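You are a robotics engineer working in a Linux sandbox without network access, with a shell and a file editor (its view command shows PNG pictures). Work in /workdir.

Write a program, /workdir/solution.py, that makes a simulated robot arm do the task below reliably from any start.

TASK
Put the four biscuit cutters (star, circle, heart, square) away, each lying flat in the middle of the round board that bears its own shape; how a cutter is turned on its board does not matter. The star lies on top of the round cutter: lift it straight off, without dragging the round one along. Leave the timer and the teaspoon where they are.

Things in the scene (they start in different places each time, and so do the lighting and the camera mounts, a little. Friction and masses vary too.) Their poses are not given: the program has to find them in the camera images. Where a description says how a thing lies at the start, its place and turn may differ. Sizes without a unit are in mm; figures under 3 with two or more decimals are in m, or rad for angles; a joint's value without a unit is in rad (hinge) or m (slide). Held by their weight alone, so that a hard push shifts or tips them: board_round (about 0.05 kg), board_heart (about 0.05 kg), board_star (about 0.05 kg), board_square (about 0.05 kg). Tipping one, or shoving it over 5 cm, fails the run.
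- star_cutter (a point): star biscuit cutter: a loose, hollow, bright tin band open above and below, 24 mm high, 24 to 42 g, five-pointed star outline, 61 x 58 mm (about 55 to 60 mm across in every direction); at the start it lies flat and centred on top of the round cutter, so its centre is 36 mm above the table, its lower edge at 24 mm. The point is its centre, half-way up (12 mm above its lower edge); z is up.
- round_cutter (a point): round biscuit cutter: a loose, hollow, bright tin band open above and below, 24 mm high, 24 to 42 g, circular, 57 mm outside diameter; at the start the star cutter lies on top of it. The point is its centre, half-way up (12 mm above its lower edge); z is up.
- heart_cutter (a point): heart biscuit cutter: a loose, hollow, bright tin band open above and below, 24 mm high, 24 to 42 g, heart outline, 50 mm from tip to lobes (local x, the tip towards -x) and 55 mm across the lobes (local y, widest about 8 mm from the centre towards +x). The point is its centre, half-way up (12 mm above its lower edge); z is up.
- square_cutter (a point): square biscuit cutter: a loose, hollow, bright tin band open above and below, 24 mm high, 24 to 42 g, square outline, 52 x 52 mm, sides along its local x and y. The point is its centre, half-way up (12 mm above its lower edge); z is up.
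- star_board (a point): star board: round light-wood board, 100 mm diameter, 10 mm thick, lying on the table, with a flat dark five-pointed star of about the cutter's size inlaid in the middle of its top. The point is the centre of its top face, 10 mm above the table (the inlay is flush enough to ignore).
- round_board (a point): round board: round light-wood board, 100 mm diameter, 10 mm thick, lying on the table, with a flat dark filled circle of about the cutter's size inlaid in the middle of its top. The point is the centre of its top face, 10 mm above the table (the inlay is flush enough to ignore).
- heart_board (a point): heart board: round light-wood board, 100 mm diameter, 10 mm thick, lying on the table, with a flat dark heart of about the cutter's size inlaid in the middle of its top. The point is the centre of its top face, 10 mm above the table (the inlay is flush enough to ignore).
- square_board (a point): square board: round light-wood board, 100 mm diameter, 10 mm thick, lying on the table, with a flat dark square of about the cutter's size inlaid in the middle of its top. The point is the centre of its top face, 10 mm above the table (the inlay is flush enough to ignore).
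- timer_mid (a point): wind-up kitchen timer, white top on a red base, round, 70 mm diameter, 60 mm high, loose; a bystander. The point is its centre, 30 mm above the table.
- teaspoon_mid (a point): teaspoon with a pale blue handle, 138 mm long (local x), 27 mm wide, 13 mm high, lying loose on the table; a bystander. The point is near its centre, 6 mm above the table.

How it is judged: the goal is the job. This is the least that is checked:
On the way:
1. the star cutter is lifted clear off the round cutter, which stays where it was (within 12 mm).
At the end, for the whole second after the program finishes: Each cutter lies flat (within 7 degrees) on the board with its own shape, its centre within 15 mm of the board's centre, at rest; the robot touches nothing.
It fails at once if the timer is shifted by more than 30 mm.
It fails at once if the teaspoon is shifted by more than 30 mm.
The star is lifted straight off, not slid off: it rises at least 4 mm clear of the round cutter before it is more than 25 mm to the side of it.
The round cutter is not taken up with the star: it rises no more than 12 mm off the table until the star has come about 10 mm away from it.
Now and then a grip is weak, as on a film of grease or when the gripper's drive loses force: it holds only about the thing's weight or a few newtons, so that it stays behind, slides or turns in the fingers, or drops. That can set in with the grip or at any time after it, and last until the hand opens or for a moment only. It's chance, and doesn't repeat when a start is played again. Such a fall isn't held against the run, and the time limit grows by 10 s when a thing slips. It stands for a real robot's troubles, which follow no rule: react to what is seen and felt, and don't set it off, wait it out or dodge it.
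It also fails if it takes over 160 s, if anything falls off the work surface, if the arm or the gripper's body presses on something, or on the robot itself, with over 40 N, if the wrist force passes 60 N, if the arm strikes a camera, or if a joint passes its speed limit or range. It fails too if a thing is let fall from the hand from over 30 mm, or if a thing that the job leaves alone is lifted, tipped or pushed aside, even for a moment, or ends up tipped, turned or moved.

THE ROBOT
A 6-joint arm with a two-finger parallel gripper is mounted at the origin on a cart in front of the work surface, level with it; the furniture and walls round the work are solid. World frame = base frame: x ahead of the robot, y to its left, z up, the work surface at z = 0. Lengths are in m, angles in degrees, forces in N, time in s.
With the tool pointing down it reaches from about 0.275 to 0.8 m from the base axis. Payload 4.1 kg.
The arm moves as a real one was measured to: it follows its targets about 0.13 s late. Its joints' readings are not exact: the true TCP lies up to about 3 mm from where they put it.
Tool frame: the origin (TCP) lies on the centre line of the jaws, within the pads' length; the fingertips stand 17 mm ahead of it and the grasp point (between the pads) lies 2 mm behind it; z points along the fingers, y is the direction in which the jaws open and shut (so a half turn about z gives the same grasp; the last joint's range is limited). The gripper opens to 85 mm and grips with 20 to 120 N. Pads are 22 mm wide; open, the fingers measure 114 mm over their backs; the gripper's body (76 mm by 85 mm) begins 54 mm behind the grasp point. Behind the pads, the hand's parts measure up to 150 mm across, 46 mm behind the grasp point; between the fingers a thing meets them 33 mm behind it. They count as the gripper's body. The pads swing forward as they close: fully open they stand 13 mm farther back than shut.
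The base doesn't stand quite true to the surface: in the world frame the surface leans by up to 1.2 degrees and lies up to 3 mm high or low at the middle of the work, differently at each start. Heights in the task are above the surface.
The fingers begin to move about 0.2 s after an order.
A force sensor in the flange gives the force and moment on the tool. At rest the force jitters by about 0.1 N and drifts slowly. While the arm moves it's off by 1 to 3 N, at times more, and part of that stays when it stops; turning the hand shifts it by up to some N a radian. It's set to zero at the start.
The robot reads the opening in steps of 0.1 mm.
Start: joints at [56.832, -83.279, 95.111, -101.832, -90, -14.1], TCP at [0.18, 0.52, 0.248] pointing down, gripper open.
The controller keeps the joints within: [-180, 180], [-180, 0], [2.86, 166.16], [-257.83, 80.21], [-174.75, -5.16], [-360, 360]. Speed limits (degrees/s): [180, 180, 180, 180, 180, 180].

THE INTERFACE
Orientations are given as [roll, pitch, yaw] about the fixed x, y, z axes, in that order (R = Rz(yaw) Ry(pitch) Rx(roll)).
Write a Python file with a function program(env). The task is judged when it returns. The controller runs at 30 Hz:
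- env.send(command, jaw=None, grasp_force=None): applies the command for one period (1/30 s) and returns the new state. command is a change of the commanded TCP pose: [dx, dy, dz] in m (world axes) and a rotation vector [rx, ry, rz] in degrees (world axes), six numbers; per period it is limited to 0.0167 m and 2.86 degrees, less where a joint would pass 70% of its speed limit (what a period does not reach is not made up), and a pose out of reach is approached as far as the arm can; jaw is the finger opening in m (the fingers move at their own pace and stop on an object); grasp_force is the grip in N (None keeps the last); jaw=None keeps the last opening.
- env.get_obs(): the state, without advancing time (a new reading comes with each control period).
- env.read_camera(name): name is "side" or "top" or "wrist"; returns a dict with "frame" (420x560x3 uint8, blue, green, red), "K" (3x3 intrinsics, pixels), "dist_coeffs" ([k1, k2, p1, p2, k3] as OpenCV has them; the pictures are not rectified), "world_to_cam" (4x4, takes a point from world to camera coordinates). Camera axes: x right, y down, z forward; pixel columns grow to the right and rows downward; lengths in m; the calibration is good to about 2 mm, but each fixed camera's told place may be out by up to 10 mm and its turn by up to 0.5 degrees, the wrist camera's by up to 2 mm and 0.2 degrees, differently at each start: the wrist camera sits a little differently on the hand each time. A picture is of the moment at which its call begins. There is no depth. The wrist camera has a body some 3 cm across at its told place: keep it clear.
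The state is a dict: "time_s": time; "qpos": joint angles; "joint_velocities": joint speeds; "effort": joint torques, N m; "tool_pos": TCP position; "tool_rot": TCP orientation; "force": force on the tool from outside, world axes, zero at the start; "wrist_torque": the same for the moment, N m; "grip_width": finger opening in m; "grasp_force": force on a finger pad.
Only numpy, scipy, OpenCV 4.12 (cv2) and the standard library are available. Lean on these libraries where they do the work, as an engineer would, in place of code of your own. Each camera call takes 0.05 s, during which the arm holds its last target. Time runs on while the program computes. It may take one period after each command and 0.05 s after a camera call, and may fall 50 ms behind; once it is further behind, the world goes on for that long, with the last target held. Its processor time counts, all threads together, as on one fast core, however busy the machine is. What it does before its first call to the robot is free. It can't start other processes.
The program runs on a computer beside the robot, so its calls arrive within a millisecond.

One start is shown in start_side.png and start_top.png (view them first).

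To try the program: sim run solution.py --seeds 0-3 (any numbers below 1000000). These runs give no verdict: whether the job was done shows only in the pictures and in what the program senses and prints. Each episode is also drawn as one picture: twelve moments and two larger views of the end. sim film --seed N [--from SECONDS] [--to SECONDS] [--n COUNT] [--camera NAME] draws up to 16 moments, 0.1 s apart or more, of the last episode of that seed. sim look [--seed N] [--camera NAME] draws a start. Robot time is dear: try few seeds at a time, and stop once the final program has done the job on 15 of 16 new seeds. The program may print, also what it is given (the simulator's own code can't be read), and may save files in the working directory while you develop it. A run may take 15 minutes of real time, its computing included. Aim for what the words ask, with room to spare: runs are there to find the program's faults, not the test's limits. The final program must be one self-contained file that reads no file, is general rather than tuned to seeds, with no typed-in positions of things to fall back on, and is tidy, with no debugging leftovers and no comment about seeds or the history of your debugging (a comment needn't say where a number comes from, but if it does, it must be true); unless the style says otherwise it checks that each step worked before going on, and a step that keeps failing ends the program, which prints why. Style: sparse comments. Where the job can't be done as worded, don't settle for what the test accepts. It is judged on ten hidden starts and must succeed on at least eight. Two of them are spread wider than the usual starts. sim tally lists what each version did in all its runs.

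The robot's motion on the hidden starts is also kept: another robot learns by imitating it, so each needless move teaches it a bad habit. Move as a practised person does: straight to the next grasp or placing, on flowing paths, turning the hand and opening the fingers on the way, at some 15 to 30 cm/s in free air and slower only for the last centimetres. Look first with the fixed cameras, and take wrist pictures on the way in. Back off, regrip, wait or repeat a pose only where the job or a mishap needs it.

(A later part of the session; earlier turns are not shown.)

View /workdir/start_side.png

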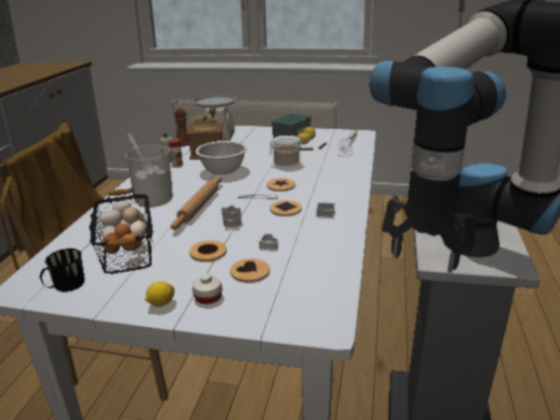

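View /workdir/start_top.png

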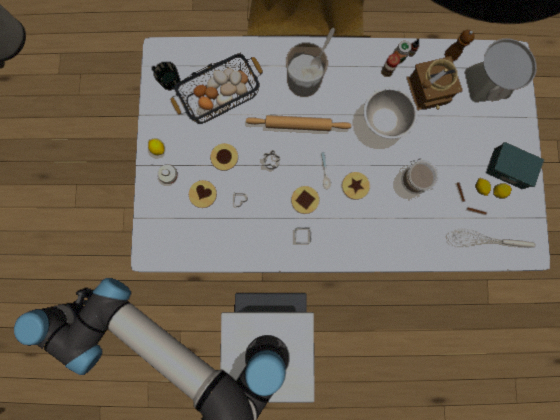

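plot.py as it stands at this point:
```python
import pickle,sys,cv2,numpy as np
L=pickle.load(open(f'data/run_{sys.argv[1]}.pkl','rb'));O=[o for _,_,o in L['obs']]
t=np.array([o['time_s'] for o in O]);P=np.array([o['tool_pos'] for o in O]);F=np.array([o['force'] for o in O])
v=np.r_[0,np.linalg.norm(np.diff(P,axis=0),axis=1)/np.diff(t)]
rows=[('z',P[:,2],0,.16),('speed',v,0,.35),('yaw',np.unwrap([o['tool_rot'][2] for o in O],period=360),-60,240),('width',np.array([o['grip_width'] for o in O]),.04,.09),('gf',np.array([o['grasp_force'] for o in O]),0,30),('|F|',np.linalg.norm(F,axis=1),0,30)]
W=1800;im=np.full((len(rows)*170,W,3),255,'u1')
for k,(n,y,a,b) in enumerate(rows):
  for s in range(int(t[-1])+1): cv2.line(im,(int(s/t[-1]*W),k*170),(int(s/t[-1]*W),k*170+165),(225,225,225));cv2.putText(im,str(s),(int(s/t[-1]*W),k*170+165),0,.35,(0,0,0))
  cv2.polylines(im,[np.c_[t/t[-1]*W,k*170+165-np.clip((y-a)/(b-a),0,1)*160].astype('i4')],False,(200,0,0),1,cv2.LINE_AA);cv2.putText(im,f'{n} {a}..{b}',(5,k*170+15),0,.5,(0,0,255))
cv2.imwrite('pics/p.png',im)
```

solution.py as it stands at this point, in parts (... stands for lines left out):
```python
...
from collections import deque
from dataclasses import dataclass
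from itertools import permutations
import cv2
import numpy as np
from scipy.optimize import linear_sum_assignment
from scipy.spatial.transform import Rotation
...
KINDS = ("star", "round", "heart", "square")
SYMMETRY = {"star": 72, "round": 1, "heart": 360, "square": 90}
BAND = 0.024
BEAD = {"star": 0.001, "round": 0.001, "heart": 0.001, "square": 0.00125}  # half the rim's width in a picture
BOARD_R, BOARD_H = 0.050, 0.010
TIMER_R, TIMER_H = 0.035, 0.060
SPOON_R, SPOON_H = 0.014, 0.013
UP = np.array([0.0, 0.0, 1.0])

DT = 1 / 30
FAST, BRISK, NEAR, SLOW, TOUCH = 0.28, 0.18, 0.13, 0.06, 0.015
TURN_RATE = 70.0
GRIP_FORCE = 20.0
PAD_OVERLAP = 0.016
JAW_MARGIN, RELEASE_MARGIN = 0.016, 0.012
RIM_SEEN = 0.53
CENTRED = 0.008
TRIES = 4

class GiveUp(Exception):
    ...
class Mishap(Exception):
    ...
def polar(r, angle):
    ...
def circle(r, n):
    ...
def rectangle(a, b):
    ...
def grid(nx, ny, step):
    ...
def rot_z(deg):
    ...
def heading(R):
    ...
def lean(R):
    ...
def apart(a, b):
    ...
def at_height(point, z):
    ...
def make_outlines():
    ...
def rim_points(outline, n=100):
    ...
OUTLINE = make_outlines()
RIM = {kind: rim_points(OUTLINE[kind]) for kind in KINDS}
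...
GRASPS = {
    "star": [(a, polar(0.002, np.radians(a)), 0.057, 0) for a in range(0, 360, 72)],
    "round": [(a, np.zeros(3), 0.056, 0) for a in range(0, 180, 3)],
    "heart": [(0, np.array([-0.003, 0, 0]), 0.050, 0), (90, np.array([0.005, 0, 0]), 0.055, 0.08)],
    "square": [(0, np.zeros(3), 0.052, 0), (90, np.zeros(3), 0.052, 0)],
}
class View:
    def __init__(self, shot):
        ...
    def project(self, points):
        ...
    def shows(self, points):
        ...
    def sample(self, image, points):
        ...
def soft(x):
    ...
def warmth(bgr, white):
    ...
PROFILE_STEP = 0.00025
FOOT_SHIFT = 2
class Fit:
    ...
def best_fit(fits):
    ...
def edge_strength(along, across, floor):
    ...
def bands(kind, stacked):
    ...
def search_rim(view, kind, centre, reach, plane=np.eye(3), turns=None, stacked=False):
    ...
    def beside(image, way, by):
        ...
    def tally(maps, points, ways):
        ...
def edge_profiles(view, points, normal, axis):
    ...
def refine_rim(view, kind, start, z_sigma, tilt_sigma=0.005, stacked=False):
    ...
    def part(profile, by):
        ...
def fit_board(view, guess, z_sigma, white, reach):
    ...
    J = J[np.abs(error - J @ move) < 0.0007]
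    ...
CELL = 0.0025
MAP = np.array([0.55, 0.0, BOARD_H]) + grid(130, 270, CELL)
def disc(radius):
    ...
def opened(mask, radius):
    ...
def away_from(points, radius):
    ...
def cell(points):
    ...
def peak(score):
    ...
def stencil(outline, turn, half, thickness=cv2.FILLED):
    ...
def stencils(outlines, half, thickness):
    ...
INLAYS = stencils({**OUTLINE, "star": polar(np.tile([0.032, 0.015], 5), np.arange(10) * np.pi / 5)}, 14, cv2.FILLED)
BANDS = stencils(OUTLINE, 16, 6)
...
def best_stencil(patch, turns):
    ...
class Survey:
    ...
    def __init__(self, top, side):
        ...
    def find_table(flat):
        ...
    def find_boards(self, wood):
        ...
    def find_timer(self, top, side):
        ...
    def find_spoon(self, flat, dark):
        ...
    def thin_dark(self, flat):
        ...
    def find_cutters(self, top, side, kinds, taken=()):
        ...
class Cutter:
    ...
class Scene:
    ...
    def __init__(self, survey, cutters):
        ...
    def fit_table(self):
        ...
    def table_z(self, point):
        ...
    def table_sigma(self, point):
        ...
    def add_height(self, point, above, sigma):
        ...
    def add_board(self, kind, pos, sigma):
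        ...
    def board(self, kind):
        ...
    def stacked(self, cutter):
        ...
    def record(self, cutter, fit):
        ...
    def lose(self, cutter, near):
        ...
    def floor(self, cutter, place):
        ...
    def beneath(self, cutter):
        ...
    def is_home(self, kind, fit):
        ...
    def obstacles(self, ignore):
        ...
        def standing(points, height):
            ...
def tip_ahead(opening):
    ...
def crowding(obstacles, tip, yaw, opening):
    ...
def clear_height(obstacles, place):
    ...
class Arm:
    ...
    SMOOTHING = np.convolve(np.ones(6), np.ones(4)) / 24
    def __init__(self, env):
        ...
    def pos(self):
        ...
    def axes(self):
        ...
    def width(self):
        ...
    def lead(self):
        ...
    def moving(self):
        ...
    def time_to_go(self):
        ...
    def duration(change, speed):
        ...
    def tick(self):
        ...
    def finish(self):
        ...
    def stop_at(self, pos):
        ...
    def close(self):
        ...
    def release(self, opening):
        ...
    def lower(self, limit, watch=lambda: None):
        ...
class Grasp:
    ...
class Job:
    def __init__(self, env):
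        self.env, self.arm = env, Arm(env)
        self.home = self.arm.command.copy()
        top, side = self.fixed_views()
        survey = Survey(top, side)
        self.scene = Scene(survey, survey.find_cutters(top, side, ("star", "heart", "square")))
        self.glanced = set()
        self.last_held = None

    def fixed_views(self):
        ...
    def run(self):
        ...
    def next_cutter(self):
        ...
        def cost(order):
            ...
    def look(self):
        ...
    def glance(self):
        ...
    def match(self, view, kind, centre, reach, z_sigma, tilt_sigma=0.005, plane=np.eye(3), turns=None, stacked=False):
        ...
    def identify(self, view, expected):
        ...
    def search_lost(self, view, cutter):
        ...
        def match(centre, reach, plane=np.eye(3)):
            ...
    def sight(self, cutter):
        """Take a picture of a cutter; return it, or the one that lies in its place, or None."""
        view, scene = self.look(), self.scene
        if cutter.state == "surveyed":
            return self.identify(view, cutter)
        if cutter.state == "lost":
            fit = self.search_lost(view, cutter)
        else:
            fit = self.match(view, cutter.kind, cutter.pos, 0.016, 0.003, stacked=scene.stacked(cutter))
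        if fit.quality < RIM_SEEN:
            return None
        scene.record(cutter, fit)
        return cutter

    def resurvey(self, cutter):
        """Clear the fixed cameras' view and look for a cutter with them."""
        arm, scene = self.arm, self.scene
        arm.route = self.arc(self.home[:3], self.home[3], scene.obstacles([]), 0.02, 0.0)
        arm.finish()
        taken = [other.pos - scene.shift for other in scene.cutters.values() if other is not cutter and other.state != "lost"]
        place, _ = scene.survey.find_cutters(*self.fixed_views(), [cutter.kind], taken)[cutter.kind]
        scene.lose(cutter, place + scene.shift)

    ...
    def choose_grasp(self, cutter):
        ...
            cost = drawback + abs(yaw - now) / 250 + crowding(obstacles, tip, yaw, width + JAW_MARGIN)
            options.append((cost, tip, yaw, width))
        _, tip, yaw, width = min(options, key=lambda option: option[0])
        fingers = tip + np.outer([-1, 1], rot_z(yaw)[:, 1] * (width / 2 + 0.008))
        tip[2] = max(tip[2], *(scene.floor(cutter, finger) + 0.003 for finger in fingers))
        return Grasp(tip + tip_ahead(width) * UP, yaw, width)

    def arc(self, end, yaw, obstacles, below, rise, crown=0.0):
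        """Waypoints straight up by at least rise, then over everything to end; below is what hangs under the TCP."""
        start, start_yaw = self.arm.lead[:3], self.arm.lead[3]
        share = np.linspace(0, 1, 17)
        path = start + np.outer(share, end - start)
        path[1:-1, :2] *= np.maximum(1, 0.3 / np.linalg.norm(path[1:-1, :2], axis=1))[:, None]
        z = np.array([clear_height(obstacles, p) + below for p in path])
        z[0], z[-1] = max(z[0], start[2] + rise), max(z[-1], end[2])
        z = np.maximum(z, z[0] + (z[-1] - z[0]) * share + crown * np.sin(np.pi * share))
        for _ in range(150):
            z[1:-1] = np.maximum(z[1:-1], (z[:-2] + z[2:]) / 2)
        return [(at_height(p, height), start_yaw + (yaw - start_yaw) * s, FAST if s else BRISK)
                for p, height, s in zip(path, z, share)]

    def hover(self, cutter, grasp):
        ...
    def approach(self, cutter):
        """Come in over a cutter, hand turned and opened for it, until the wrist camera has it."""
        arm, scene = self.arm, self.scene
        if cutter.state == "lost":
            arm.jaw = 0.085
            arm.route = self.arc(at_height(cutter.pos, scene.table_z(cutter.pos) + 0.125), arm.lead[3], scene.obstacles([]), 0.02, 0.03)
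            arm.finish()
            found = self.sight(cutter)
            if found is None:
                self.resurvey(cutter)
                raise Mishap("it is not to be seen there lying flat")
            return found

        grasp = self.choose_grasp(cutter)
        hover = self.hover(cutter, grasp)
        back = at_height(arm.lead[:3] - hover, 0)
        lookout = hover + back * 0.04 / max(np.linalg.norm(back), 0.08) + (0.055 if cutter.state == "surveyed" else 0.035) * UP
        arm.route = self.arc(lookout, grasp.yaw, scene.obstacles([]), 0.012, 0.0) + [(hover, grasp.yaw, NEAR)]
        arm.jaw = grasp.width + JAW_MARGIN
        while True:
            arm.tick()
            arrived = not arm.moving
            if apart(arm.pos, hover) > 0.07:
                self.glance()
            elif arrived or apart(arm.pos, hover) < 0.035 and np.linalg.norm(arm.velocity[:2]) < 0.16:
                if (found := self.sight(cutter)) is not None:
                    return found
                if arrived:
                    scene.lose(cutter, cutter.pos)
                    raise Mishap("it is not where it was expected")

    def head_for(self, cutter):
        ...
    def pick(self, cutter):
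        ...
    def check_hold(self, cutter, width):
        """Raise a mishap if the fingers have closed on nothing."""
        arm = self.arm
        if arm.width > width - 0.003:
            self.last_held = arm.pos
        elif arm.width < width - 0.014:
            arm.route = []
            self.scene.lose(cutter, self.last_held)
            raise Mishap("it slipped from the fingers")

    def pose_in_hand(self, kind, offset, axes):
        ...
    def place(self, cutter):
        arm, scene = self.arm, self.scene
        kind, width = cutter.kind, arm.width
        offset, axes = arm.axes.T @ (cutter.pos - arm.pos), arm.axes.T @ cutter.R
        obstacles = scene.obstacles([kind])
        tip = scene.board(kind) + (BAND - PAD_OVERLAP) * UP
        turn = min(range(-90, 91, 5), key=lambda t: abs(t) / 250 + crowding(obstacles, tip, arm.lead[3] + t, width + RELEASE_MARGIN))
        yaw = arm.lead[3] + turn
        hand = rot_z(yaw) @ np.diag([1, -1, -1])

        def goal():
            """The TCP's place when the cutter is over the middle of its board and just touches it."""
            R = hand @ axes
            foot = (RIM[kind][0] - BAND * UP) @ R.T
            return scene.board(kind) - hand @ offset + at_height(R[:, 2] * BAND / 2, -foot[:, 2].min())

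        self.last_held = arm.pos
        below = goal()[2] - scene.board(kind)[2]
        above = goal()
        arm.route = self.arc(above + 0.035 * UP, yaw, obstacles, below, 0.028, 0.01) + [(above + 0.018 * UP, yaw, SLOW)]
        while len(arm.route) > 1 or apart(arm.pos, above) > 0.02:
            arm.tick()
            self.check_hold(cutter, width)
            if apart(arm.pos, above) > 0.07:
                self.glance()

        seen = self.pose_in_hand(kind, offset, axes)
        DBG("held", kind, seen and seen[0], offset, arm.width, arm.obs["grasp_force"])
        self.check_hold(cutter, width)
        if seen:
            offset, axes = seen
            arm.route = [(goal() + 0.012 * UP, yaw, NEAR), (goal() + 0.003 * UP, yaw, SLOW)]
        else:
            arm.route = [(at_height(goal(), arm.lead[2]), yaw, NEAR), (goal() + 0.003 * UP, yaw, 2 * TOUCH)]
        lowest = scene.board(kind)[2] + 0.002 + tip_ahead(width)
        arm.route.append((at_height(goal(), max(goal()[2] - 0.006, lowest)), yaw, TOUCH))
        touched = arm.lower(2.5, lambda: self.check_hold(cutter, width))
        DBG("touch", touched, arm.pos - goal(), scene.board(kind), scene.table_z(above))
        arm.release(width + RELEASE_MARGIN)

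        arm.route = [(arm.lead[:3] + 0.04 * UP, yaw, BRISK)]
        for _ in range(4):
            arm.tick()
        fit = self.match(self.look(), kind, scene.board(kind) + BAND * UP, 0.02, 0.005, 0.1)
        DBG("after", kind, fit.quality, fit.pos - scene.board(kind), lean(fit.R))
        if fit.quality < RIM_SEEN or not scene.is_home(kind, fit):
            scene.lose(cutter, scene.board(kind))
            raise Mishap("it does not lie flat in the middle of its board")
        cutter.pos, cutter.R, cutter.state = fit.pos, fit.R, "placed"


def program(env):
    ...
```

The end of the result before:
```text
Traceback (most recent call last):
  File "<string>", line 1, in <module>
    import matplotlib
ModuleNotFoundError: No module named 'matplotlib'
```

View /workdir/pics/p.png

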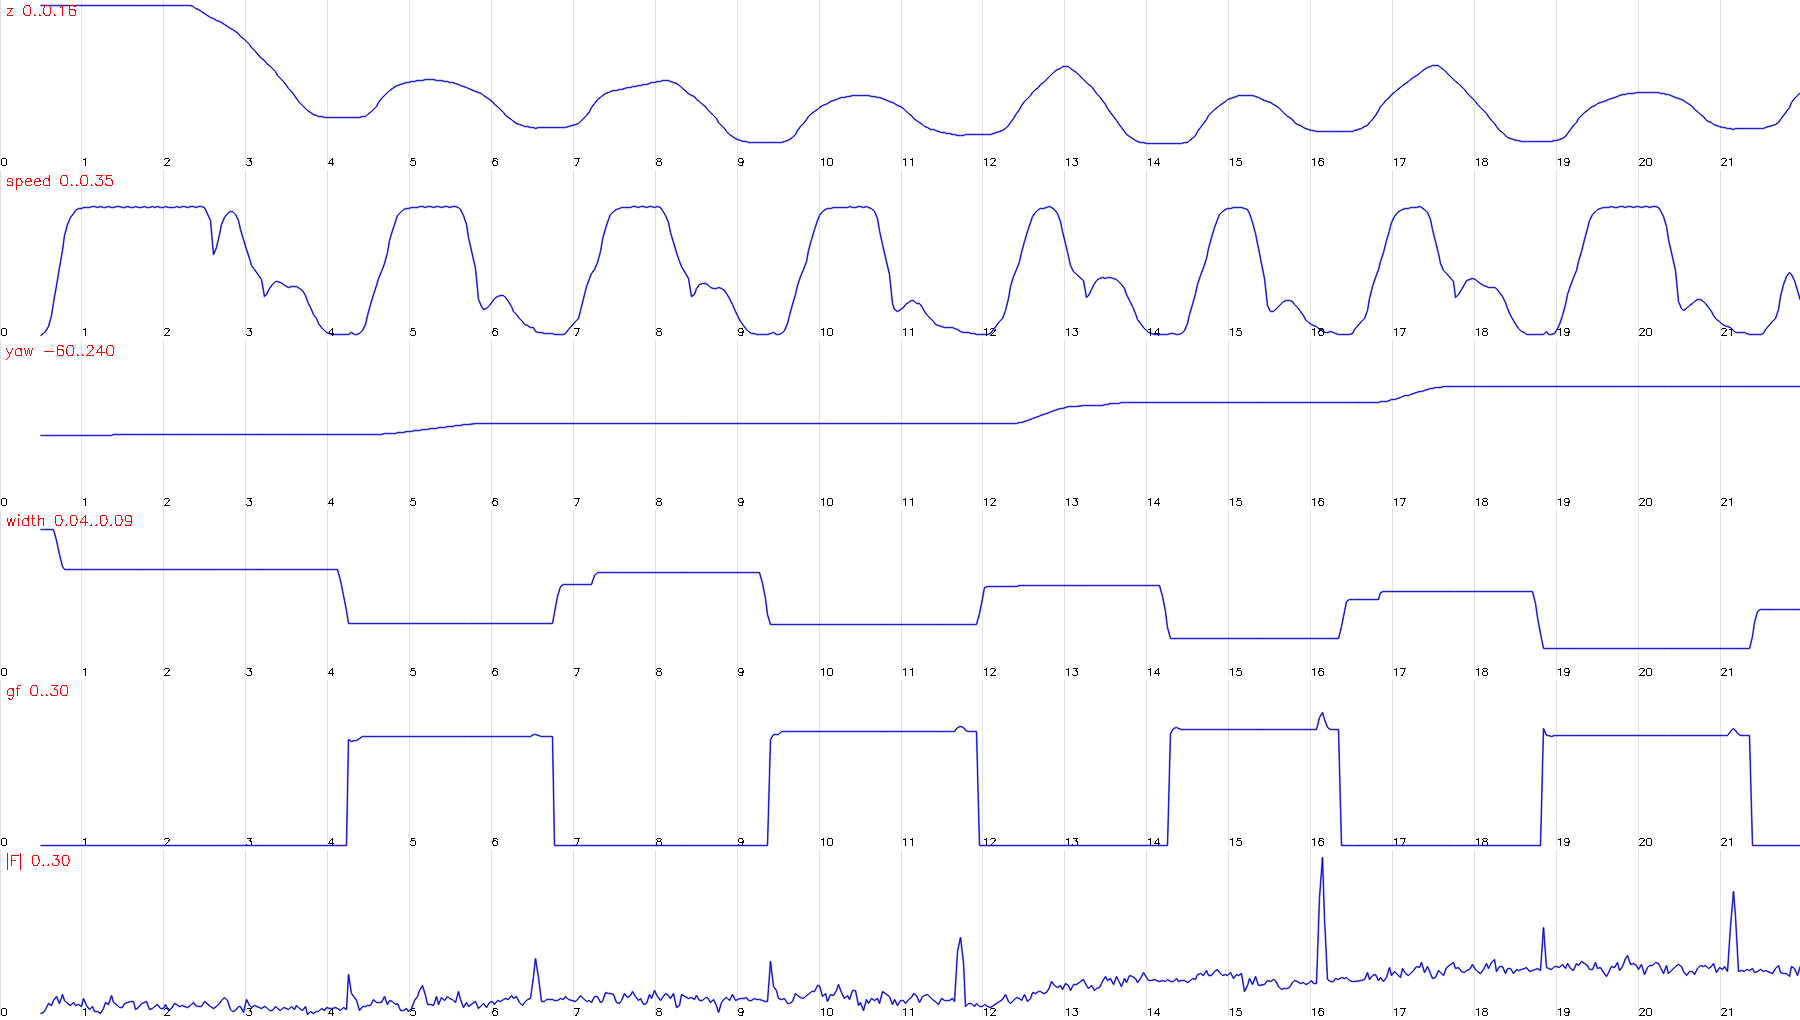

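```bash
cd /workdir; sed -i 's/0.13, 0.06, 0.015/0.13, 0.06, 0.011/; s/(goal() + 0.003 \* UP, yaw, SLOW)/(goal() + 0.004 * UP, yaw, SLOW)/; s/(goal() + 0.003 \* UP, yaw, 2 \* TOUCH)/(goal() + 0.004 * UP, yaw, 2 * TOUCH)/' solution.py; cat solution.py harness.py > dev.py; sim run dev.py --seeds 15,23,42,52 | grep -v ' board '
```

```text
seed 15: ran (24.69 s, 0.38 s of it while the program computed)
  peaks (forces smoothed over 0.04 s; joint_speed as a share of its limit): {'wrist_N': 13.5, 'joint_speed': 0.35}
  printed:
    2.62 match square 0.7026 0.7846 [539.6, 145.5, 24.3] 37.5639 0.0221 0.0235
    2.71 grasp [539.6, 145.5, 21.7] 127.5639 0.052 0.0
    4.04 closed 0.0515 22.0754 [-2259.6, 102.1, 2187.0]
    5.94 match square 0.7565 0.8455 [554.4, -217.5, 74.8] 37.3781 0.2311 0.0741
    6.03 held square [0.8, -1.6, -3.1] [0.1, -0.1, -2.5] 0.0518 5.8729
    7.26 touch True [0.3, -0.2, -3.3] [556.7, -233.6, 0.8] -0.007
    7.66 match square 0.7602 0.843 [556.2, -233.3, 30.2] 37.1011 0.7571 0.029
    7.74 after square 0.843 [-0.3, -3.3, 25.2] 0.7571
    8.57 match heart 0.7326 0.7618 [551.8, -383.5, 16.1] -132.6861 0.034 0.0165
    8.66 grasp [553.8, -381.3, 13.8] 137.3139 0.05 0.0
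    9.82 closed 0.0484 20.1828 [-2515.6, -195.1, 2772.4]
    12.36 match heart 0.7188 0.7967 [441.4, 189.8, 73.0] -122.3735 1.5165 0.0722
    12.44 held heart [0.6, -4.8, -2.8] [0.2, -3.0, -2.1] 0.0484 20.2027
    13.21 touch True [0.1, 0.0, 1.0] [438.6, 210.8, 9.2] -0.0007
    13.61 match heart 0.6773 0.7803 [438.0, 210.8, 35.6] -121.717 2.1638 0.0349
    13.69 after heart 0.7803 [0.0, -0.0, 24.7] 2.1638
    15.16 match star 0.6138 0.6908 [530.1, -111.4, 43.1] 7.3289 0.0266 0.0438
    15.24 grasp [528.6, -112.8, 39.7] 133.3289 0.057 0.0
    16.38 closed 0.0561 19.328 [-3398.0, 350.9, 4869.3]
    17.44 match star 0.6155 0.8054 [608.7, 48.7, 68.5] 3.4193 1.4795 0.0683
    17.52 held star [3.1, 1.4, -3.4] [0.2, 1.9, -3.3] 0.0556 22.1648
    18.29 touch True [0.2, -0.1, 0.9] [619.2, 63.5, 7.4] -0.0024
    18.69 match star 0.6679 0.7952 [619.1, 63.4, 33.0] 4.1957 0.8907 0.0332
    18.77 after star 0.7952 [0.9, 1.6, 23.8] 0.8907
    19.68 match round 0.6854 0.7401 [530.6, -115.4, 16.1] 0.4318 0.036 0.0191
    19.76 grasp [530.6, -115.4, 12.9] 132.4318 0.056 0.0
    20.82 closed 0.0559 20.7066 [-2015.2, -414.7, 4398.1]
    21.62 match round 0.7647 0.8745 [496.0, -18.5, 68.1] -11.6389 0.881 0.0647
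    21.71 held round [1.8, -1.5, -6.4] [0.2, -0.1, -3.0] 0.0558 21.3242
    22.57 touch True [0.3, -0.1, 0.1] [492.0, -1.1, 6.3] -0.0027
    22.98 match round 0.814 0.8807 [491.7, -0.9, 31.7] -0.3138 0.6296 0.0318
    23.06 after round 0.8807 [-0.5, -0.5, 23.9] 0.6296
    All four cutters are on their boards.
    log 4
seed 23: ran (28.47 s, 0.37 s of it while the program computed)
  peaks (forces smoothed over 0.04 s; joint_speed as a share of its limit): {'wrist_N': 9.82, 'joint_speed': 0.43}
  printed:
    2.17 match square 0.5297 0.8417 [534.1, 382.7, 23.8] 31.8636 0.0487 0.024
    2.25 grasp [534.1, 382.7, 21.2] 31.8636 0.052 0.0
    3.38 closed 0.0515 22.1435 [-695.0, -1852.7, 475.9]
    6.12 match square 0.7108 0.8433 [605.6, -256.8, 70.1] 31.7266 0.8257 0.0703
    6.20 held square [-0.3, 0.3, -2.2] [-0.1, -0.0, -2.4] 0.0515 22.0814
    7.03 touch True [0.2, -0.2, 0.4] [609.5, -266.0, 15.9] 0.005
    7.43 match square 0.662 0.8179 [609.5, -265.6, 41.3] 32.0886 0.8451 0.0417
    7.52 after square 0.8179 [0.1, 0.1, 23.6] 0.8451
    8.22 match star 0.5112 0.6517 [587.3, -373.0, 56.8] 24.7751 0.0343 0.0564
    8.40 second star 0.6673 [587.3, -373.1, 56.8] 24.9438 0.0082
    8.40 grasp [588.7, -374.5, 53.3] 42.9438 0.057 0.0
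    9.55 closed 0.0564 20.5643 [-253.8, -1144.5, 2523.0]
    star cutter: it slipped from the fingers
    10.72 match star 0.3579 0.5638 [582.2, -369.4, 49.8] 22.9225 2.756 0.0322
    10.80 match star 0.3815 0.675 [583.4, -368.1, 54.3] 24.443 2.8388 0.0422
    10.83 match star 0.5357 0.6905 [583.8, -367.5, 56.0] 24.3719 2.2363 0.0562
    11.13 second star 0.6959 [583.8, -367.6, 55.9] 24.6469 0.0082
    11.13 grasp [585.1, -369.4, 52.5] 42.6469 0.057 0.0
    12.32 closed 0.0564 20.8155 [-447.9, -1211.8, 3531.5]
    14.77 match star 0.6065 0.7972 [509.8, 179.8, 70.3] 24.484 0.4975 0.0708
    14.85 held star [0.4, -2.1, -2.7] [0.3, -2.3, -3.2] 0.0564 20.9871
    15.72 touch True [0.2, 0.1, -0.2] [500.9, 195.7, 11.1] 0.001
    16.12 match star 0.6104 0.7888 [501.0, 195.9, 35.5] 24.137 1.3946 0.0355
    16.20 after star 0.7888 [0.3, -0.1, 24.0] 1.3946
    16.93 match heart 0.5264 0.6943 [515.4, 68.7, 26.9] 24.75 0.0044 0.0269
    17.62 second heart 0.7007 [515.9, 68.9, 27.0] 25.2975 0.0028
    17.62 grasp [513.2, 67.6, 24.6] 115.2975 0.05 0.0
    18.80 closed 0.0484 19.7728 [-2866.7, 2980.2, 3815.3]
    19.77 match heart 0.6433 0.7598 [569.6, -69.0, 72.3] 25.2139 0.9981 0.0729
    19.85 held heart [-0.0, 3.5, -1.6] [0.1, 2.8, -2.2] 0.0484 20.4228
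    20.82 touch True [0.3, -0.1, -1.5] [574.6, -82.5, 15.4] 0.0048
    21.22 match heart 0.6644 0.8239 [574.5, -82.3, 38.8] 25.5477 1.5011 0.0392
    21.30 after heart 0.8239 [-0.3, -0.1, 23.6] 1.5011
    22.53 match round 0.6013 0.7393 [585.6, -372.1, 33.1] 1.3925 0.0752 0.0328
    22.62 grasp [585.6, -372.1, 29.8] 115.3925 0.056 0.0
    23.65 closed 0.0558 21.6834 [-1736.3, 3764.3, 2572.7]
    24.87 match round 0.672 0.8441 [464.2, -209.9, 73.9] 1.952 1.4847 0.075
    24.95 held round [-0.6, 0.5, -1.9] [0.2, -0.1, -3.0] 0.0562 8.8123
    26.35 touch False [0.0, -0.0, -5.7] [454.3, -194.9, 15.3] 0.0053
    26.75 match round 0.759 0.9106 [454.2, -194.7, 38.7] 0.4999 0.8662 0.0396
    26.83 after round 0.9106 [-0.1, 0.2, 23.2] 0.8662
    All four cutters are on their boards.
    log 5
seed 42: ran (22.94 s, 0.38 s of it while the program computed)
  peaks (forces smoothed over 0.04 s; joint_speed as a share of its limit): {'wrist_N': 16.46, 'joint_speed': 0.38}
  printed:
    2.94 match star 0.6439 0.7245 [674.6, 154.2, 50.9] 41.7307 0.014 0.048
    3.02 grasp [676.3, 153.2, 47.4] 59.7307 0.057 0.0
    4.12 closed 0.057 21.6341 [836.0, -796.1, 1774.9]
    5.26 match star 0.7149 0.8329 [487.5, 92.7, 71.5] 41.6313 0.488 0.0707
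    5.34 held star [-0.1, -2.6, -4.0] [-0.1, -2.1, -3.3] 0.057 21.4984
    6.17 touch True [0.4, -0.0, 0.3] [466.6, 92.7, 12.0] 0.0015
    6.58 match star 0.647 0.7659 [466.4, 92.9, 36.8] 41.9177 0.1511 0.0363
    6.66 after star 0.7659 [-0.5, -0.1, 24.5] 0.1511
    7.62 match round 0.6942 0.795 [673.4, 156.6, 26.9] -0.4657 0.0175 0.0269
    7.71 grasp [673.4, 156.5, 23.7] 59.5343 0.056 0.0
    8.74 closed 0.0556 21.4195 [1015.6, -155.2, 2009.0]
    10.31 match round 0.8015 0.8872 [671.8, -161.3, 69.8] 5.8283 0.3923 0.0696
    10.39 held round [-0.3, -0.6, -3.1] [-0.1, -0.1, -2.9] 0.0556 21.2973
    11.19 touch True [0.2, -0.1, 0.8] [676.2, -174.7, 8.4] -0.0011
    11.59 match round 0.7671 0.8579 [676.3, -174.5, 33.8] -0.1011 0.4545 0.0349
    11.68 after round 0.8579 [0.5, -0.3, 22.9] 0.4545
    12.84 match square 0.7121 0.8385 [543.1, -98.7, 25.1] 24.843 0.021 0.0243
    12.93 grasp [543.1, -98.7, 22.5] 114.843 0.052 0.0
    14.06 closed 0.0515 22.1647 [703.7, -265.8, 1883.0]
    15.06 match square 0.7748 0.8552 [461.2, -215.5, 67.4] 24.8123 0.404 0.0673
    15.14 held square [-0.1, -0.6, -2.6] [0.1, -0.1, -2.5] 0.0515 21.9869
    15.78 touch True [0.4, -0.3, 2.7] [452.0, -227.2, 6.6] -0.0025
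    16.18 match square 0.7442 0.8254 [452.0, -227.2, 34.1] 24.5921 0.3017 0.0336
    16.26 after square 0.8254 [-0.7, -2.1, 24.5] 0.3017
    17.29 match heart 0.6569 0.7271 [502.2, -26.7, 25.3] 75.4081 0.0225 0.0251
    17.38 grasp [501.5, -29.6, 23.0] 165.4081 0.05 0.0
    18.51 closed 0.0484 19.7646 [-1299.6, 754.6, 3841.7]
    19.88 match heart 0.662 0.7631 [567.8, -281.6, 67.9] 74.4036 1.1917 0.0677
    19.96 held heart [0.0, 2.5, -2.3] [0.2, 3.0, -2.2] 0.0484 20.3953
    20.82 touch True [0.1, -0.1, -0.3] [575.4, -297.7, 8.5] -0.0013
    21.23 match heart 0.6379 0.7565 [575.2, -297.6, 33.1] 75.0644 0.8701 0.0326
    21.31 after heart 0.7565 [-0.3, -0.2, 24.6] 0.8701
    All four cutters are on their boards.
    log 2
seed 52: ran (26.71 s, 0.38 s of it while the program computed)
  peaks (forces smoothed over 0.04 s; joint_speed as a share of its limit): {'wrist_N': 14.23, 'joint_speed': 0.38}
  printed:
    3.51 match star 0.459 0.6757 [685.5, -51.4, 46.3] 39.1756 0.009 0.048
    3.66 second star 0.6802 [685.6, -51.5, 46.1] 39.1846 0.0
    3.66 grasp [687.3, -52.6, 42.6] 57.1846 0.057 0.0004
    4.84 closed 0.0565 20.4 [-989.5, -460.1, 2499.4]
    6.62 match star 0.6283 0.7759 [591.3, 301.5, 67.3] 39.0401 1.1152 0.0693
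    6.71 held star [-0.6, -2.5, -1.3] [-0.0, -2.2, -3.2] 0.0564 20.9943
    7.74 touch True [0.2, 0.1, -1.5] [583.4, 330.0, 9.2] -0.0017
    8.14 match star 0.558 0.7903 [583.4, 329.5, 32.4] 39.8057 0.8398 0.0325
    8.22 after star 0.7903 [0.3, -0.4, 23.9] 0.8398
    9.82 match round 0.6092 0.7096 [682.1, -51.9, 20.3] -0.9258 0.0402 0.0221
    9.91 grasp [682.1, -51.9, 17.1] 38.0742 0.056 0.0159
    10.94 closed 0.0558 21.5755 [-322.5, -284.1, 2211.9]
    12.51 match round 0.7404 0.8572 [391.0, -181.2, 67.7] 4.2092 0.8777 0.0684
    12.59 held round [-0.4, 0.1, -2.3] [-0.1, -0.1, -3.0] 0.0558 21.3898
    13.79 touch True [0.2, -0.2, -4.0] [374.5, -188.9, 9.5] -0.0004
    14.19 match round 0.7449 0.8551 [374.7, -188.7, 30.4] 0.1394 0.4461 0.0316
    14.28 after round 0.8551 [0.3, 0.3, 22.7] 0.4461
    15.24 match heart 0.5479 0.7243 [543.4, -63.5, 21.8] -25.2372 0.0137 0.0215
    15.39 second heart 0.7362 [543.6, -63.3, 22.1] -25.3025 -0.0025
    15.39 grasp [540.8, -62.0, 19.7] 64.6975 0.05 0.0
    16.64 closed 0.0485 19.7885 [-630.5, 15.9, 3760.5]
    17.91 match heart 0.6138 0.7364 [514.3, -293.2, 64.2] -26.0605 0.9933 0.0655
    17.99 held heart [-0.2, 3.2, -0.9] [-0.0, 2.8, -2.2] 0.0484 20.4156
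    18.99 touch True [0.1, -0.1, -2.1] [513.5, -309.6, 7.4] -0.0028
    19.39 match heart 0.6526 0.7745 [513.6, -309.7, 29.5] -26.2589 1.4699 0.0299
    19.48 after heart 0.7745 [-0.0, -0.1, 23.7] 1.4699
    20.24 match square 0.5486 0.6952 [492.6, -148.6, 20.7] 52.8953 0.016 0.021
    20.59 second square 0.8245 [492.5, -148.1, 21.3] 52.8684 -0.003
    20.59 grasp [492.5, -148.2, 18.7] 52.8684 0.052 0.0
    21.77 closed 0.0515 21.5425 [556.6, 583.7, 744.0]
    23.64 match square 0.7227 0.8603 [667.5, 214.0, 64.8] 53.026 0.773 0.0655
    23.73 held square [-0.6, 0.0, -1.7] [-0.0, -0.1, -2.5] 0.0515 21.387
    24.59 touch True [0.2, 0.1, -0.3] [675.6, 232.4, 7.4] -0.0025
    24.99 match square 0.7077 0.8228 [675.5, 232.4, 31.8] 52.9701 0.5717 0.0323
    25.07 after square 0.8228 [0.2, -0.4, 23.4] 0.5717
    All four cutters are on their boards.
    log 3
seed 15 drawn, picture: /workdir/pics/film_10_15.png
seed 23 drawn, picture: /workdir/pics/film_10_23.png
seed 42 drawn, picture: /workdir/pics/film_10_42.png
seed 52 drawn, picture: /workdir/pics/film_10_52.png
4 run
```

```bash
cd /workdir; python3 plot.py 5; sim film --seed 23 --from 9.4 --to 12.4 --n 12 --camera wrist
```

View /workdir/pics/p.png

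```text
picture: /workdir/pics/part_0_23.png
```

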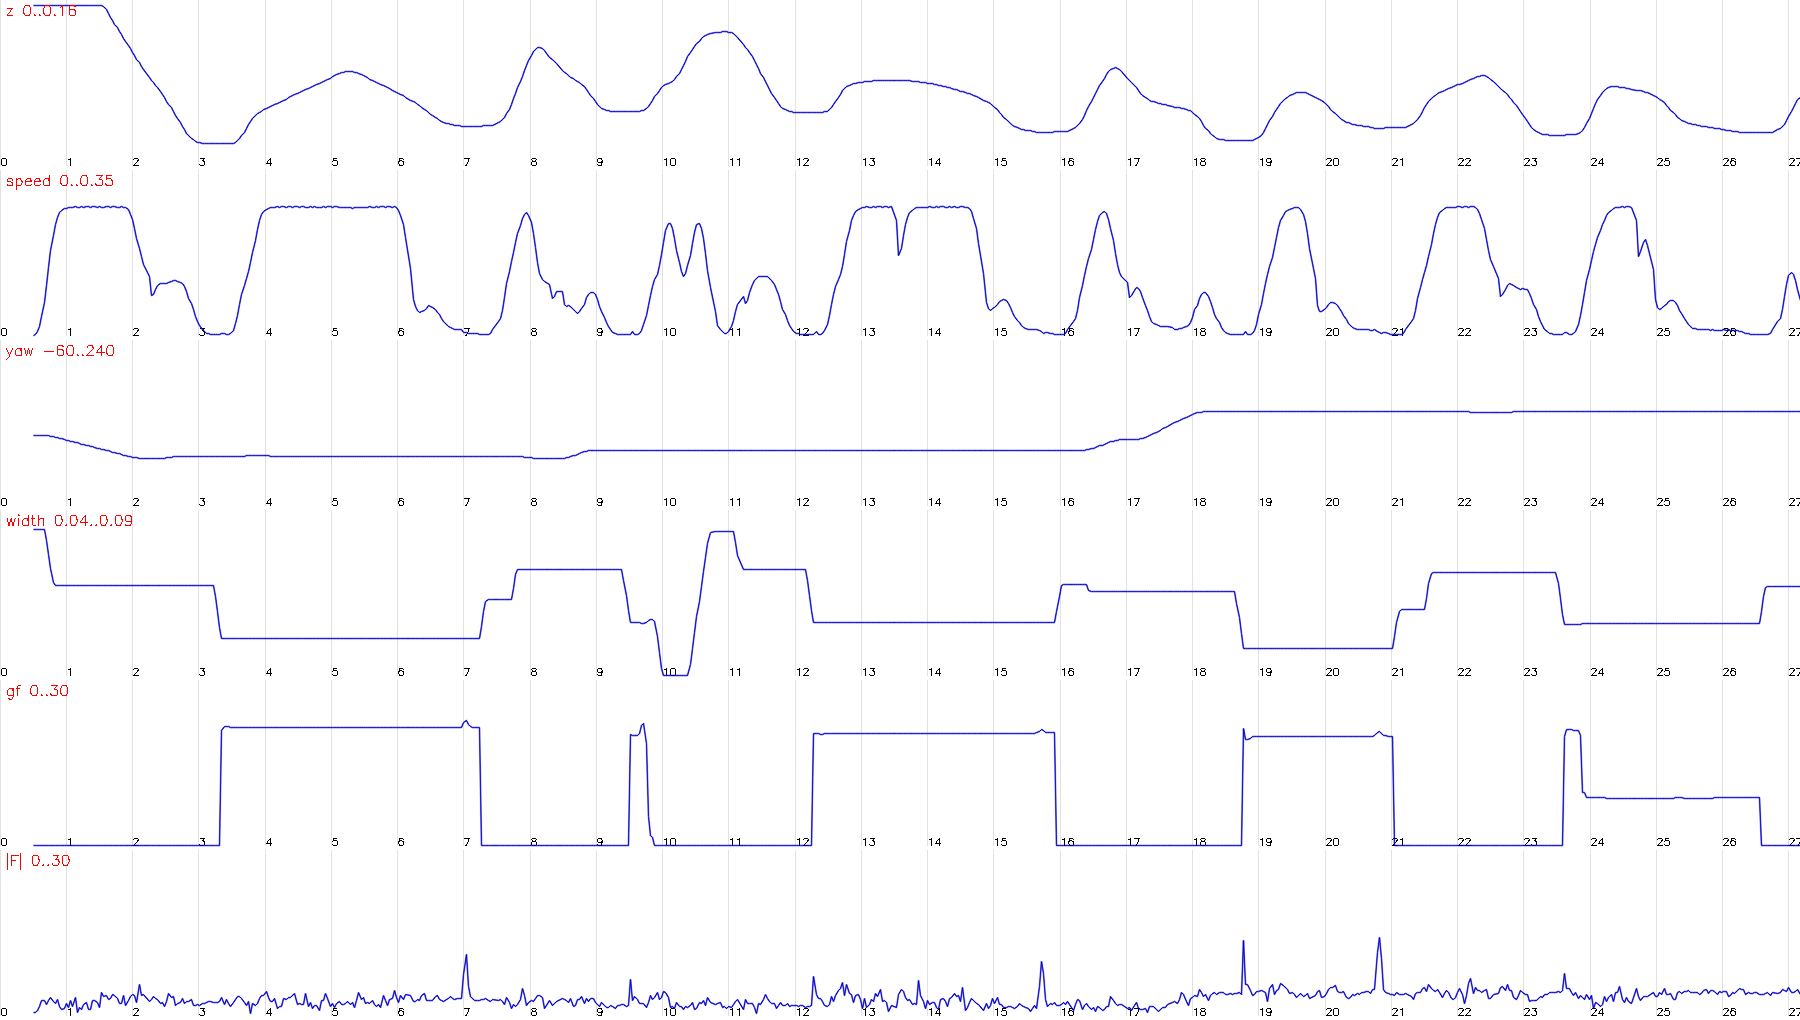

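View /workdir/pics/part_0_23.png

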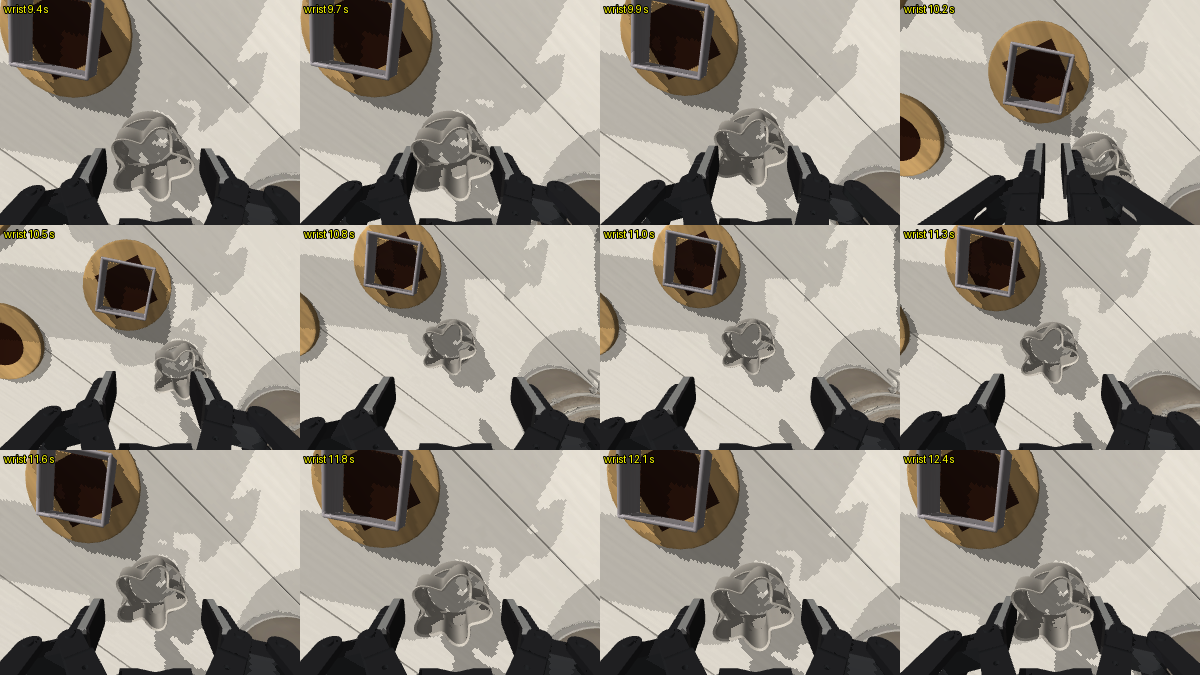

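```bash
cd /workdir; cat > edit3.py <<'E'
s=open('solution.py').read()
def rep(a,b):
    global s
    assert s.count(a)==1,(a,s.count(a)); s=s.replace(a,b)
rep('PAD_OVERLAP = 0.016','PAD_OVERLAP = 0.015')
rep('def arc(self, end, yaw, obstacles, below, rise, crown=0.0):','def arc(self, end, yaw, obstacles, below, rise=0.0, rise_speed=BRISK, crown=0.0):')
rep('FAST if s else BRISK','FAST if s else rise_speed')
rep('obstacles, below, 0.028, 0.01)','obstacles, below, 0.034, NEAR, 0.006)')
rep('scene.obstacles([]), 0.02, 0.0)','scene.obstacles([]), 0.02)')
rep('scene.obstacles([]), 0.012, 0.0)','scene.obstacles([]), 0.012)')
rep('cutter.pos, 0.016, 0.003,','cutter.pos, 0.016, 0.0015,')
rep('''        if arm.width > width - 0.003:
            self.last_held = arm.pos
''','''        if arm.width > width - 0.003 and arm.obs["grasp_force"] > 0:
            self.landing = arm.pos + 0.12 * arm.velocity
''')
s=s.replace('self.last_held','self.landing')
open('solution.py','w').write(s)
E
python3 edit3.py
cat > drop.py <<'E'

import random as _r
_send=_Env.send
_S=dict(n=0,left=0,wait=None,k=0)
def _dropping(s,c,jaw=None,grasp_force=None):
    o=s.e.get_obs()
    if jaw!=0.0: _S['wait']=None
    elif o['grasp_force']>5 and _S['wait'] is None:
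        _S['k']+=1;_S['wait']=_r.randint(12,32) if _S['k']%2 else 10**6
    elif _S['wait'] is not None:
        _S['wait']-=1
        if _S['wait']==0: _S['left']=3;_S['w']=o['grip_width'];print('FORCED DROP',round(o['time_s'],2))
    if _S['left']>0: _S['left']-=1;jaw=_S['w']+0.003
    return _send(s,c,jaw,grasp_force)
_Env.send=_dropping
E
cat solution.py harness.py drop.py > devdrop.py; sim run devdrop.py --seeds 1,14 | grep -v ' board '
```

```text
seed 1: ran (34.53 s, 0.44 s of it while the program computed)
  peaks (forces smoothed over 0.04 s; joint_speed as a share of its limit): {'wrist_N': 3.9, 'joint_speed': 0.26}
  printed:
    2.20 match heart 0.6154 0.6983 [569.6, 388.8, 22.2] -127.1353 0.0106 0.024
    2.35 second heart 0.7071 [569.9, 388.7, 22.2] -128.4739 0.0
    2.35 grasp [566.7, 384.8, 20.2] 51.5261 0.055 0.0
    3.57 closed 0.0543 21.4777 [-546.0, 142.1, 1190.3]
    FORCED DROP 3.97
    heart cutter: it slipped from the fingers
    5.23 match heart 0.6545 0.7552 [549.9, 324.7, 22.5] -129.4132 2.0602 0.0244
    5.32 match heart 0.6226 0.7657 [550.2, 325.1, 23.9] -129.412 2.0904 0.0344
    5.35 match heart 0.4354 0.7706 [550.5, 325.5, 25.4] -129.1331 2.1851 0.0484
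    5.82 second heart 0.7777 [550.5, 325.3, 24.4] -129.2725 0.0004
    5.82 grasp [547.1, 321.2, 22.6] 50.7275 0.055 0.0
    7.00 closed 0.0543 21.3353 [-119.2, 209.9, 2585.9]
    8.13 match heart 0.6315 0.795 [525.0, 161.6, 69.0] -131.513 4.2598 0.0712
    8.22 held heart [6.1, -0.8, 0.6] [5.2, -0.0, -1.6] 0.054 26.3476
    9.12 touch True [0.2, -0.0, -0.8] [520.6, 143.7, 9.6] -0.0002
    9.52 match heart 0.6873 0.7872 [520.6, 142.7, 33.7] -130.2204 0.8161 0.0336
    9.60 after heart 0.7872 [-0.2, -1.0, 24.2] 0.8161
    11.32 match star 0.6399 0.6893 [658.4, -239.5, 45.4] 5.7277 0.0133 0.0457
    11.40 grasp [656.7, -238.5, 42.9] 59.7277 0.057 0.0
    12.53 closed 0.0564 21.1318 [-991.7, 274.6, 2850.7]
    FORCED DROP 13.23
    star cutter: it slipped from the fingers
    14.50 match star 0.2854 0.3676 [514.5, -119.7, 25.1] 29.1059 2.6588 0.0236
    14.58 match star 0.285 0.2994 [517.9, -117.2, 31.3] 25.8325 1.3539 0.0336
    14.62 match star 0.3062 0.3124 [520.6, -112.7, 55.0] 11.2018 3.2799 0.0476
    14.65 match star 0.2933 0.295 [516.0, -123.7, 33.4] 8.2182 14.2382 0.0296
    14.68 match star 0.3034 0.3114 [519.1, -130.2, 36.6] 35.1804 14.8531 0.0296
    14.72 match star 0.296 0.3096 [517.8, -123.6, 39.9] 24.8432 10.3804 0.0296
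    14.75 match star 0.2916 0.3132 [515.1, -116.3, 27.7] 60.6197 11.2123 0.0296
    14.78 match star 0.3062 0.3199 [514.2, -121.9, 21.2] 34.2918 11.9281 0.0296
    14.82 match star 0.2996 0.3079 [500.0, -114.4, 18.7] 23.1323 15.0181 0.0296
    14.85 match star 0.2917 0.2771 [508.4, -129.9, 26.0] 52.4385 11.3468 0.0296
    14.88 match star 0.2858 0.2973 [511.8, -123.9, 28.4] 15.9677 13.4525 0.0296
    14.92 match star 0.2865 0.3023 [520.9, -119.9, 48.2] 5.3406 24.8041 0.0356
    14.95 match star 0.2875 0.3289 [519.6, -119.6, 55.9] 18.791 23.6276 0.0356
    14.98 match star 0.2893 0.3578 [532.3, -113.6, 50.6] 68.0558 26.7191 0.0356
    15.02 match star 0.3163 0.3537 [528.9, -111.6, 31.2] 68.7085 24.3586 0.0356
    15.05 match star 0.2942 0.3286 [511.6, -118.1, 20.2] 34.0937 24.8778 0.0356
    15.08 match star 0.281 0.283 [504.6, -118.8, 11.9] 54.0956 22.9174 0.0356
    15.12 match star 0.2592 0.2563 [503.2, -125.9, 14.2] 18.9598 24.2992 0.0356
    15.15 match star 0.2837 0.2997 [515.0, -122.6, 34.1] 14.37 25.0612 0.0356
    15.18 match star 0.2983 0.2713 [525.7, -127.0, 54.7] 35.0184 25.285 0.0456
    15.22 match star 0.2832 0.3083 [561.7, -149.3, 41.0] 63.0547 25.2585 0.0456
    15.25 match star 0.3134 0.3429 [531.9, -117.1, 55.8] 55.7435 24.5961 0.0456
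    15.28 match star 0.3285 0.3691 [530.8, -110.4, 42.1] 68.4399 23.7421 0.0456
    15.32 match star 0.2946 0.3133 [519.2, -117.1, 30.8] 39.6086 23.8587 0.0456
    15.35 match star 0.2739 0.258 [507.0, -114.9, 21.9] 62.9192 22.6388 0.0456
    15.38 match star 0.2882 0.288 [501.5, -130.9, 24.7] 57.8088 27.564 0.0456
    15.42 match star 0.3069 0.3036 [516.9, -120.8, 43.3] 15.3731 24.075 0.0456
    star cutter: it is not to be seen there lying flat
    21.78 match star 0.3177 0.3222 [510.9, -127.4, 22.5] 59.5965 1.7715 0.0226
    21.87 match star 0.3101 0.3476 [511.8, -123.9, 33.1] 59.8162 3.0983 0.0326
    21.90 match star 0.307 0.2938 [516.7, -113.7, 48.4] 9.9266 2.0025 0.0466
    21.93 match star 0.3135 0.2901 [515.7, -122.8, 34.8] 6.3472 14.691 0.0286
    21.97 match star 0.2959 0.3052 [516.4, -130.2, 35.3] 34.757 13.1045 0.0286
    22.00 match star 0.2781 0.3219 [517.9, -116.4, 37.2] 0.5406 11.6744 0.0286
    22.03 match star 0.2989 0.3058 [514.0, -122.7, 23.8] 39.5639 14.4558 0.0286
    22.07 match star 0.3026 0.33 [509.6, -125.1, 27.3] 58.8834 6.8835 0.0286
    22.10 match star 0.2995 0.3254 [506.3, -126.2, 21.7] 60.0721 10.3605 0.0286
    22.13 match star 0.3196 0.3147 [501.4, -125.8, 15.2] 5.2516 11.5234 0.0286
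    22.17 match star 0.2836 0.3054 [513.1, -126.9, 23.9] 15.993 11.0574 0.0286
    22.20 match star 0.3021 0.3166 [516.7, -129.4, 44.1] 29.4235 26.6289 0.0346
    22.23 match star 0.304 0.3134 [514.8, -123.9, 50.4] 25.5411 25.3659 0.0346
    22.27 match star 0.3277 0.3637 [527.4, -112.3, 48.4] 66.9332 27.5515 0.0346
    22.30 match star 0.3041 0.3513 [527.6, -114.8, 35.8] 55.7099 26.3533 0.0346
    22.33 match star 0.2897 0.3191 [547.8, -142.7, 30.2] 28.2054 24.9595 0.0346
    22.37 match star 0.2796 0.2781 [497.2, -116.5, 11.1] 24.9638 24.7532 0.0346
    22.40 match star 0.2691 0.2868 [499.3, -133.9, 15.1] 57.4495 26.5916 0.0346
    22.43 match star 0.2778 0.2753 [499.0, -128.2, 25.2] 9.5182 27.4576 0.0346
    22.47 match star 0.3019 0.2967 [520.6, -126.1, 53.2] 32.6049 25.3287 0.0446
    22.50 match star 0.2878 0.3271 [529.1, -115.8, 56.2] 57.9982 24.7158 0.0446
    22.53 match star 0.3164 0.3569 [529.6, -113.2, 57.5] 60.1531 24.4171 0.0446
    22.57 match star 0.3217 0.357 [528.1, -114.1, 38.9] 55.5509 26.0468 0.0446
    22.60 match star 0.2882 0.296 [557.9, -133.5, 38.3] 50.3727 24.5517 0.0446
    22.63 match star 0.2866 0.2734 [506.0, -125.6, 26.2] 64.5439 24.8464 0.0446
    22.67 match star 0.2899 0.2929 [502.4, -131.0, 24.9] 57.4945 27.2668 0.0446
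    22.70 match star 0.3118 0.3331 [508.9, -119.5, 42.0] 1.4676 24.5229 0.0446
    star cutter: it is not to be seen there lying flat
    29.07 match star 0.3072 0.3346 [510.3, -127.9, 21.7] 59.9246 0.9189 0.0222
    29.15 match star 0.3208 0.3455 [511.7, -123.9, 32.9] 59.6381 3.5846 0.0322
    29.18 match star 0.303 0.2919 [517.0, -113.9, 48.0] 10.1449 2.3767 0.0462
    29.22 match star 0.3131 0.3053 [515.5, -122.4, 34.8] 5.4414 15.7309 0.0282
    29.25 match star 0.2939 0.314 [519.9, -120.2, 39.2] 4.839 14.6103 0.0282
    29.28 match star 0.2838 0.3195 [518.8, -116.3, 38.6] 0.539 11.8589 0.0282
    29.32 match star 0.2934 0.3244 [511.3, -125.2, 27.3] 54.368 11.1269 0.0282
    29.35 match star 0.2973 0.3362 [510.7, -127.0, 22.8] 58.7827 6.5348 0.0282
    29.38 match star 0.2947 0.3178 [510.8, -126.7, 24.3] 61.6086 12.1007 0.0282
    29.42 match star 0.3203 0.3172 [501.9, -126.1, 15.5] 4.3751 11.3932 0.0282
    29.45 match star 0.2873 0.3049 [513.4, -126.5, 23.8] 15.6751 10.4333 0.0282
    29.48 match star 0.2936 0.3224 [517.1, -129.8, 43.2] 29.8652 26.5348 0.0342
    29.52 match star 0.3025 0.3201 [515.0, -123.7, 50.8] 25.592 26.4366 0.0342
    29.55 match star 0.3239 0.362 [527.4, -112.4, 47.9] 67.2045 27.3271 0.0342
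    29.58 match star 0.3072 0.3527 [527.8, -114.9, 35.5] 55.6531 25.8029 0.0342
    29.62 match star 0.2876 0.306 [515.1, -117.7, 21.3] 34.2241 25.5693 0.0342
    29.65 match star 0.2771 0.2746 [504.3, -126.9, 18.4] 63.8109 22.8678 0.0342
    29.68 match star 0.266 0.3094 [504.7, -123.7, 18.8] 55.0162 24.1654 0.0342
    29.72 match star 0.2825 0.3104 [511.7, -133.9, 26.4] 32.4056 25.9304 0.0342
    29.75 match star 0.3033 0.3274 [522.8, -118.4, 56.4] -0.5561 27.4905 0.0442
    29.78 match star 0.2874 0.3451 [516.7, -121.9, 56.6] 25.291 26.9073 0.0442
    29.82 match star 0.3131 0.3398 [529.4, -112.5, 53.1] 62.4668 24.6502 0.0442
    29.85 match star 0.3279 0.3527 [528.2, -114.0, 39.0] 55.383 25.7863 0.0442
    29.88 match star 0.2862 0.33 [552.7, -139.8, 45.9] 21.3162 25.4396 0.0442
    29.92 match star 0.2858 0.314 [507.6, -118.4, 26.7] 52.3112 23.4388 0.0442
    29.95 match star 0.2889 0.2866 [498.3, -117.7, 24.8] 17.8212 29.2351 0.0442
    29.98 match star 0.3048 0.3413 [508.8, -119.9, 40.5] 1.4469 24.0247 0.0442
    star cutter: it is not to be seen there lying flat
    Stopped: the star cutter failed 4 times, last because it is not to be seen there lying flat.
    log 7
seed 14: stopped at 13.12 s: the force at the wrist passed 60 N (13.12 s, 0.38 s of it while the program computed)
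  peaks (forces smoothed over 0.04 s; joint_speed as a share of its limit): {'wrist_N': 60.46, 'joint_speed': 0.29}
  printed:
    2.54 match heart 0.5795 0.6779 [637.2, 301.9, 22.1] 156.3603 0.0235 0.0207
    2.62 grasp [639.9, 300.7, 20.7] 66.3603 0.05 0.0
    4.03 closed 0.0484 20.3374 [-910.6, 526.3, 1816.4]
    FORCED DROP 4.83
    heart cutter: it slipped from the fingers
    5.92 match heart 0.4673 0.703 [545.1, 265.6, 32.0] 149.3421 1.1521 0.0208
    6.01 match heart 0.5538 0.7048 [545.3, 266.0, 33.3] 149.1481 0.4194 0.0308
    6.04 match heart 0.4599 0.7048 [545.5, 266.6, 34.9] 149.1678 0.3748 0.0448
    6.44 second heart 0.7072 [545.4, 265.9, 33.3] 149.3952 -0.0032
    6.44 grasp [548.0, 264.4, 32.0] 59.3952 0.05 0.0
    7.59 closed 0.0482 20.0326 [-858.0, 131.1, 2586.4]
    8.16 match heart 0.6213 0.7232 [529.9, 264.9, 64.5] 149.3309 0.4275 0.0657
    8.24 held heart [-0.2, -2.5, 0.0] [-0.1, -3.1, -1.1] 0.0482 20.4555
    8.84 touch True [0.1, 0.0, 3.2] [511.9, 265.1, 4.2] -0.0052
    9.24 match heart 0.5801 0.7212 [511.6, 264.8, 31.4] 150.0121 1.6422 0.0308
    9.32 after heart 0.7212 [-1.0, -0.3, 24.6] 1.6422
    10.46 match star 0.6073 0.6725 [514.5, 16.5, 47.1] 41.2035 0.0027 0.0468
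    10.54 grasp [516.2, 15.5, 44.6] 59.2035 0.057 0.0
    11.71 closed 0.057 22.3282 [-558.5, 471.3, 2952.4]
    FORCED DROP 12.51
    12.68 match star 0.62 0.7446 [551.9, 111.3, 71.4] 41.3751 0.847 0.0718
    12.76 held star [-0.2, -1.4, -2.0] [-0.0, -2.1, -2.3] 0.0598 0.0
    star cutter: it slipped from the fingers
    log 6
seed 1 drawn, picture: /workdir/pics/film_12_1.png
seed 14 drawn, picture: /workdir/pics/film_12_14.png
2 run
```

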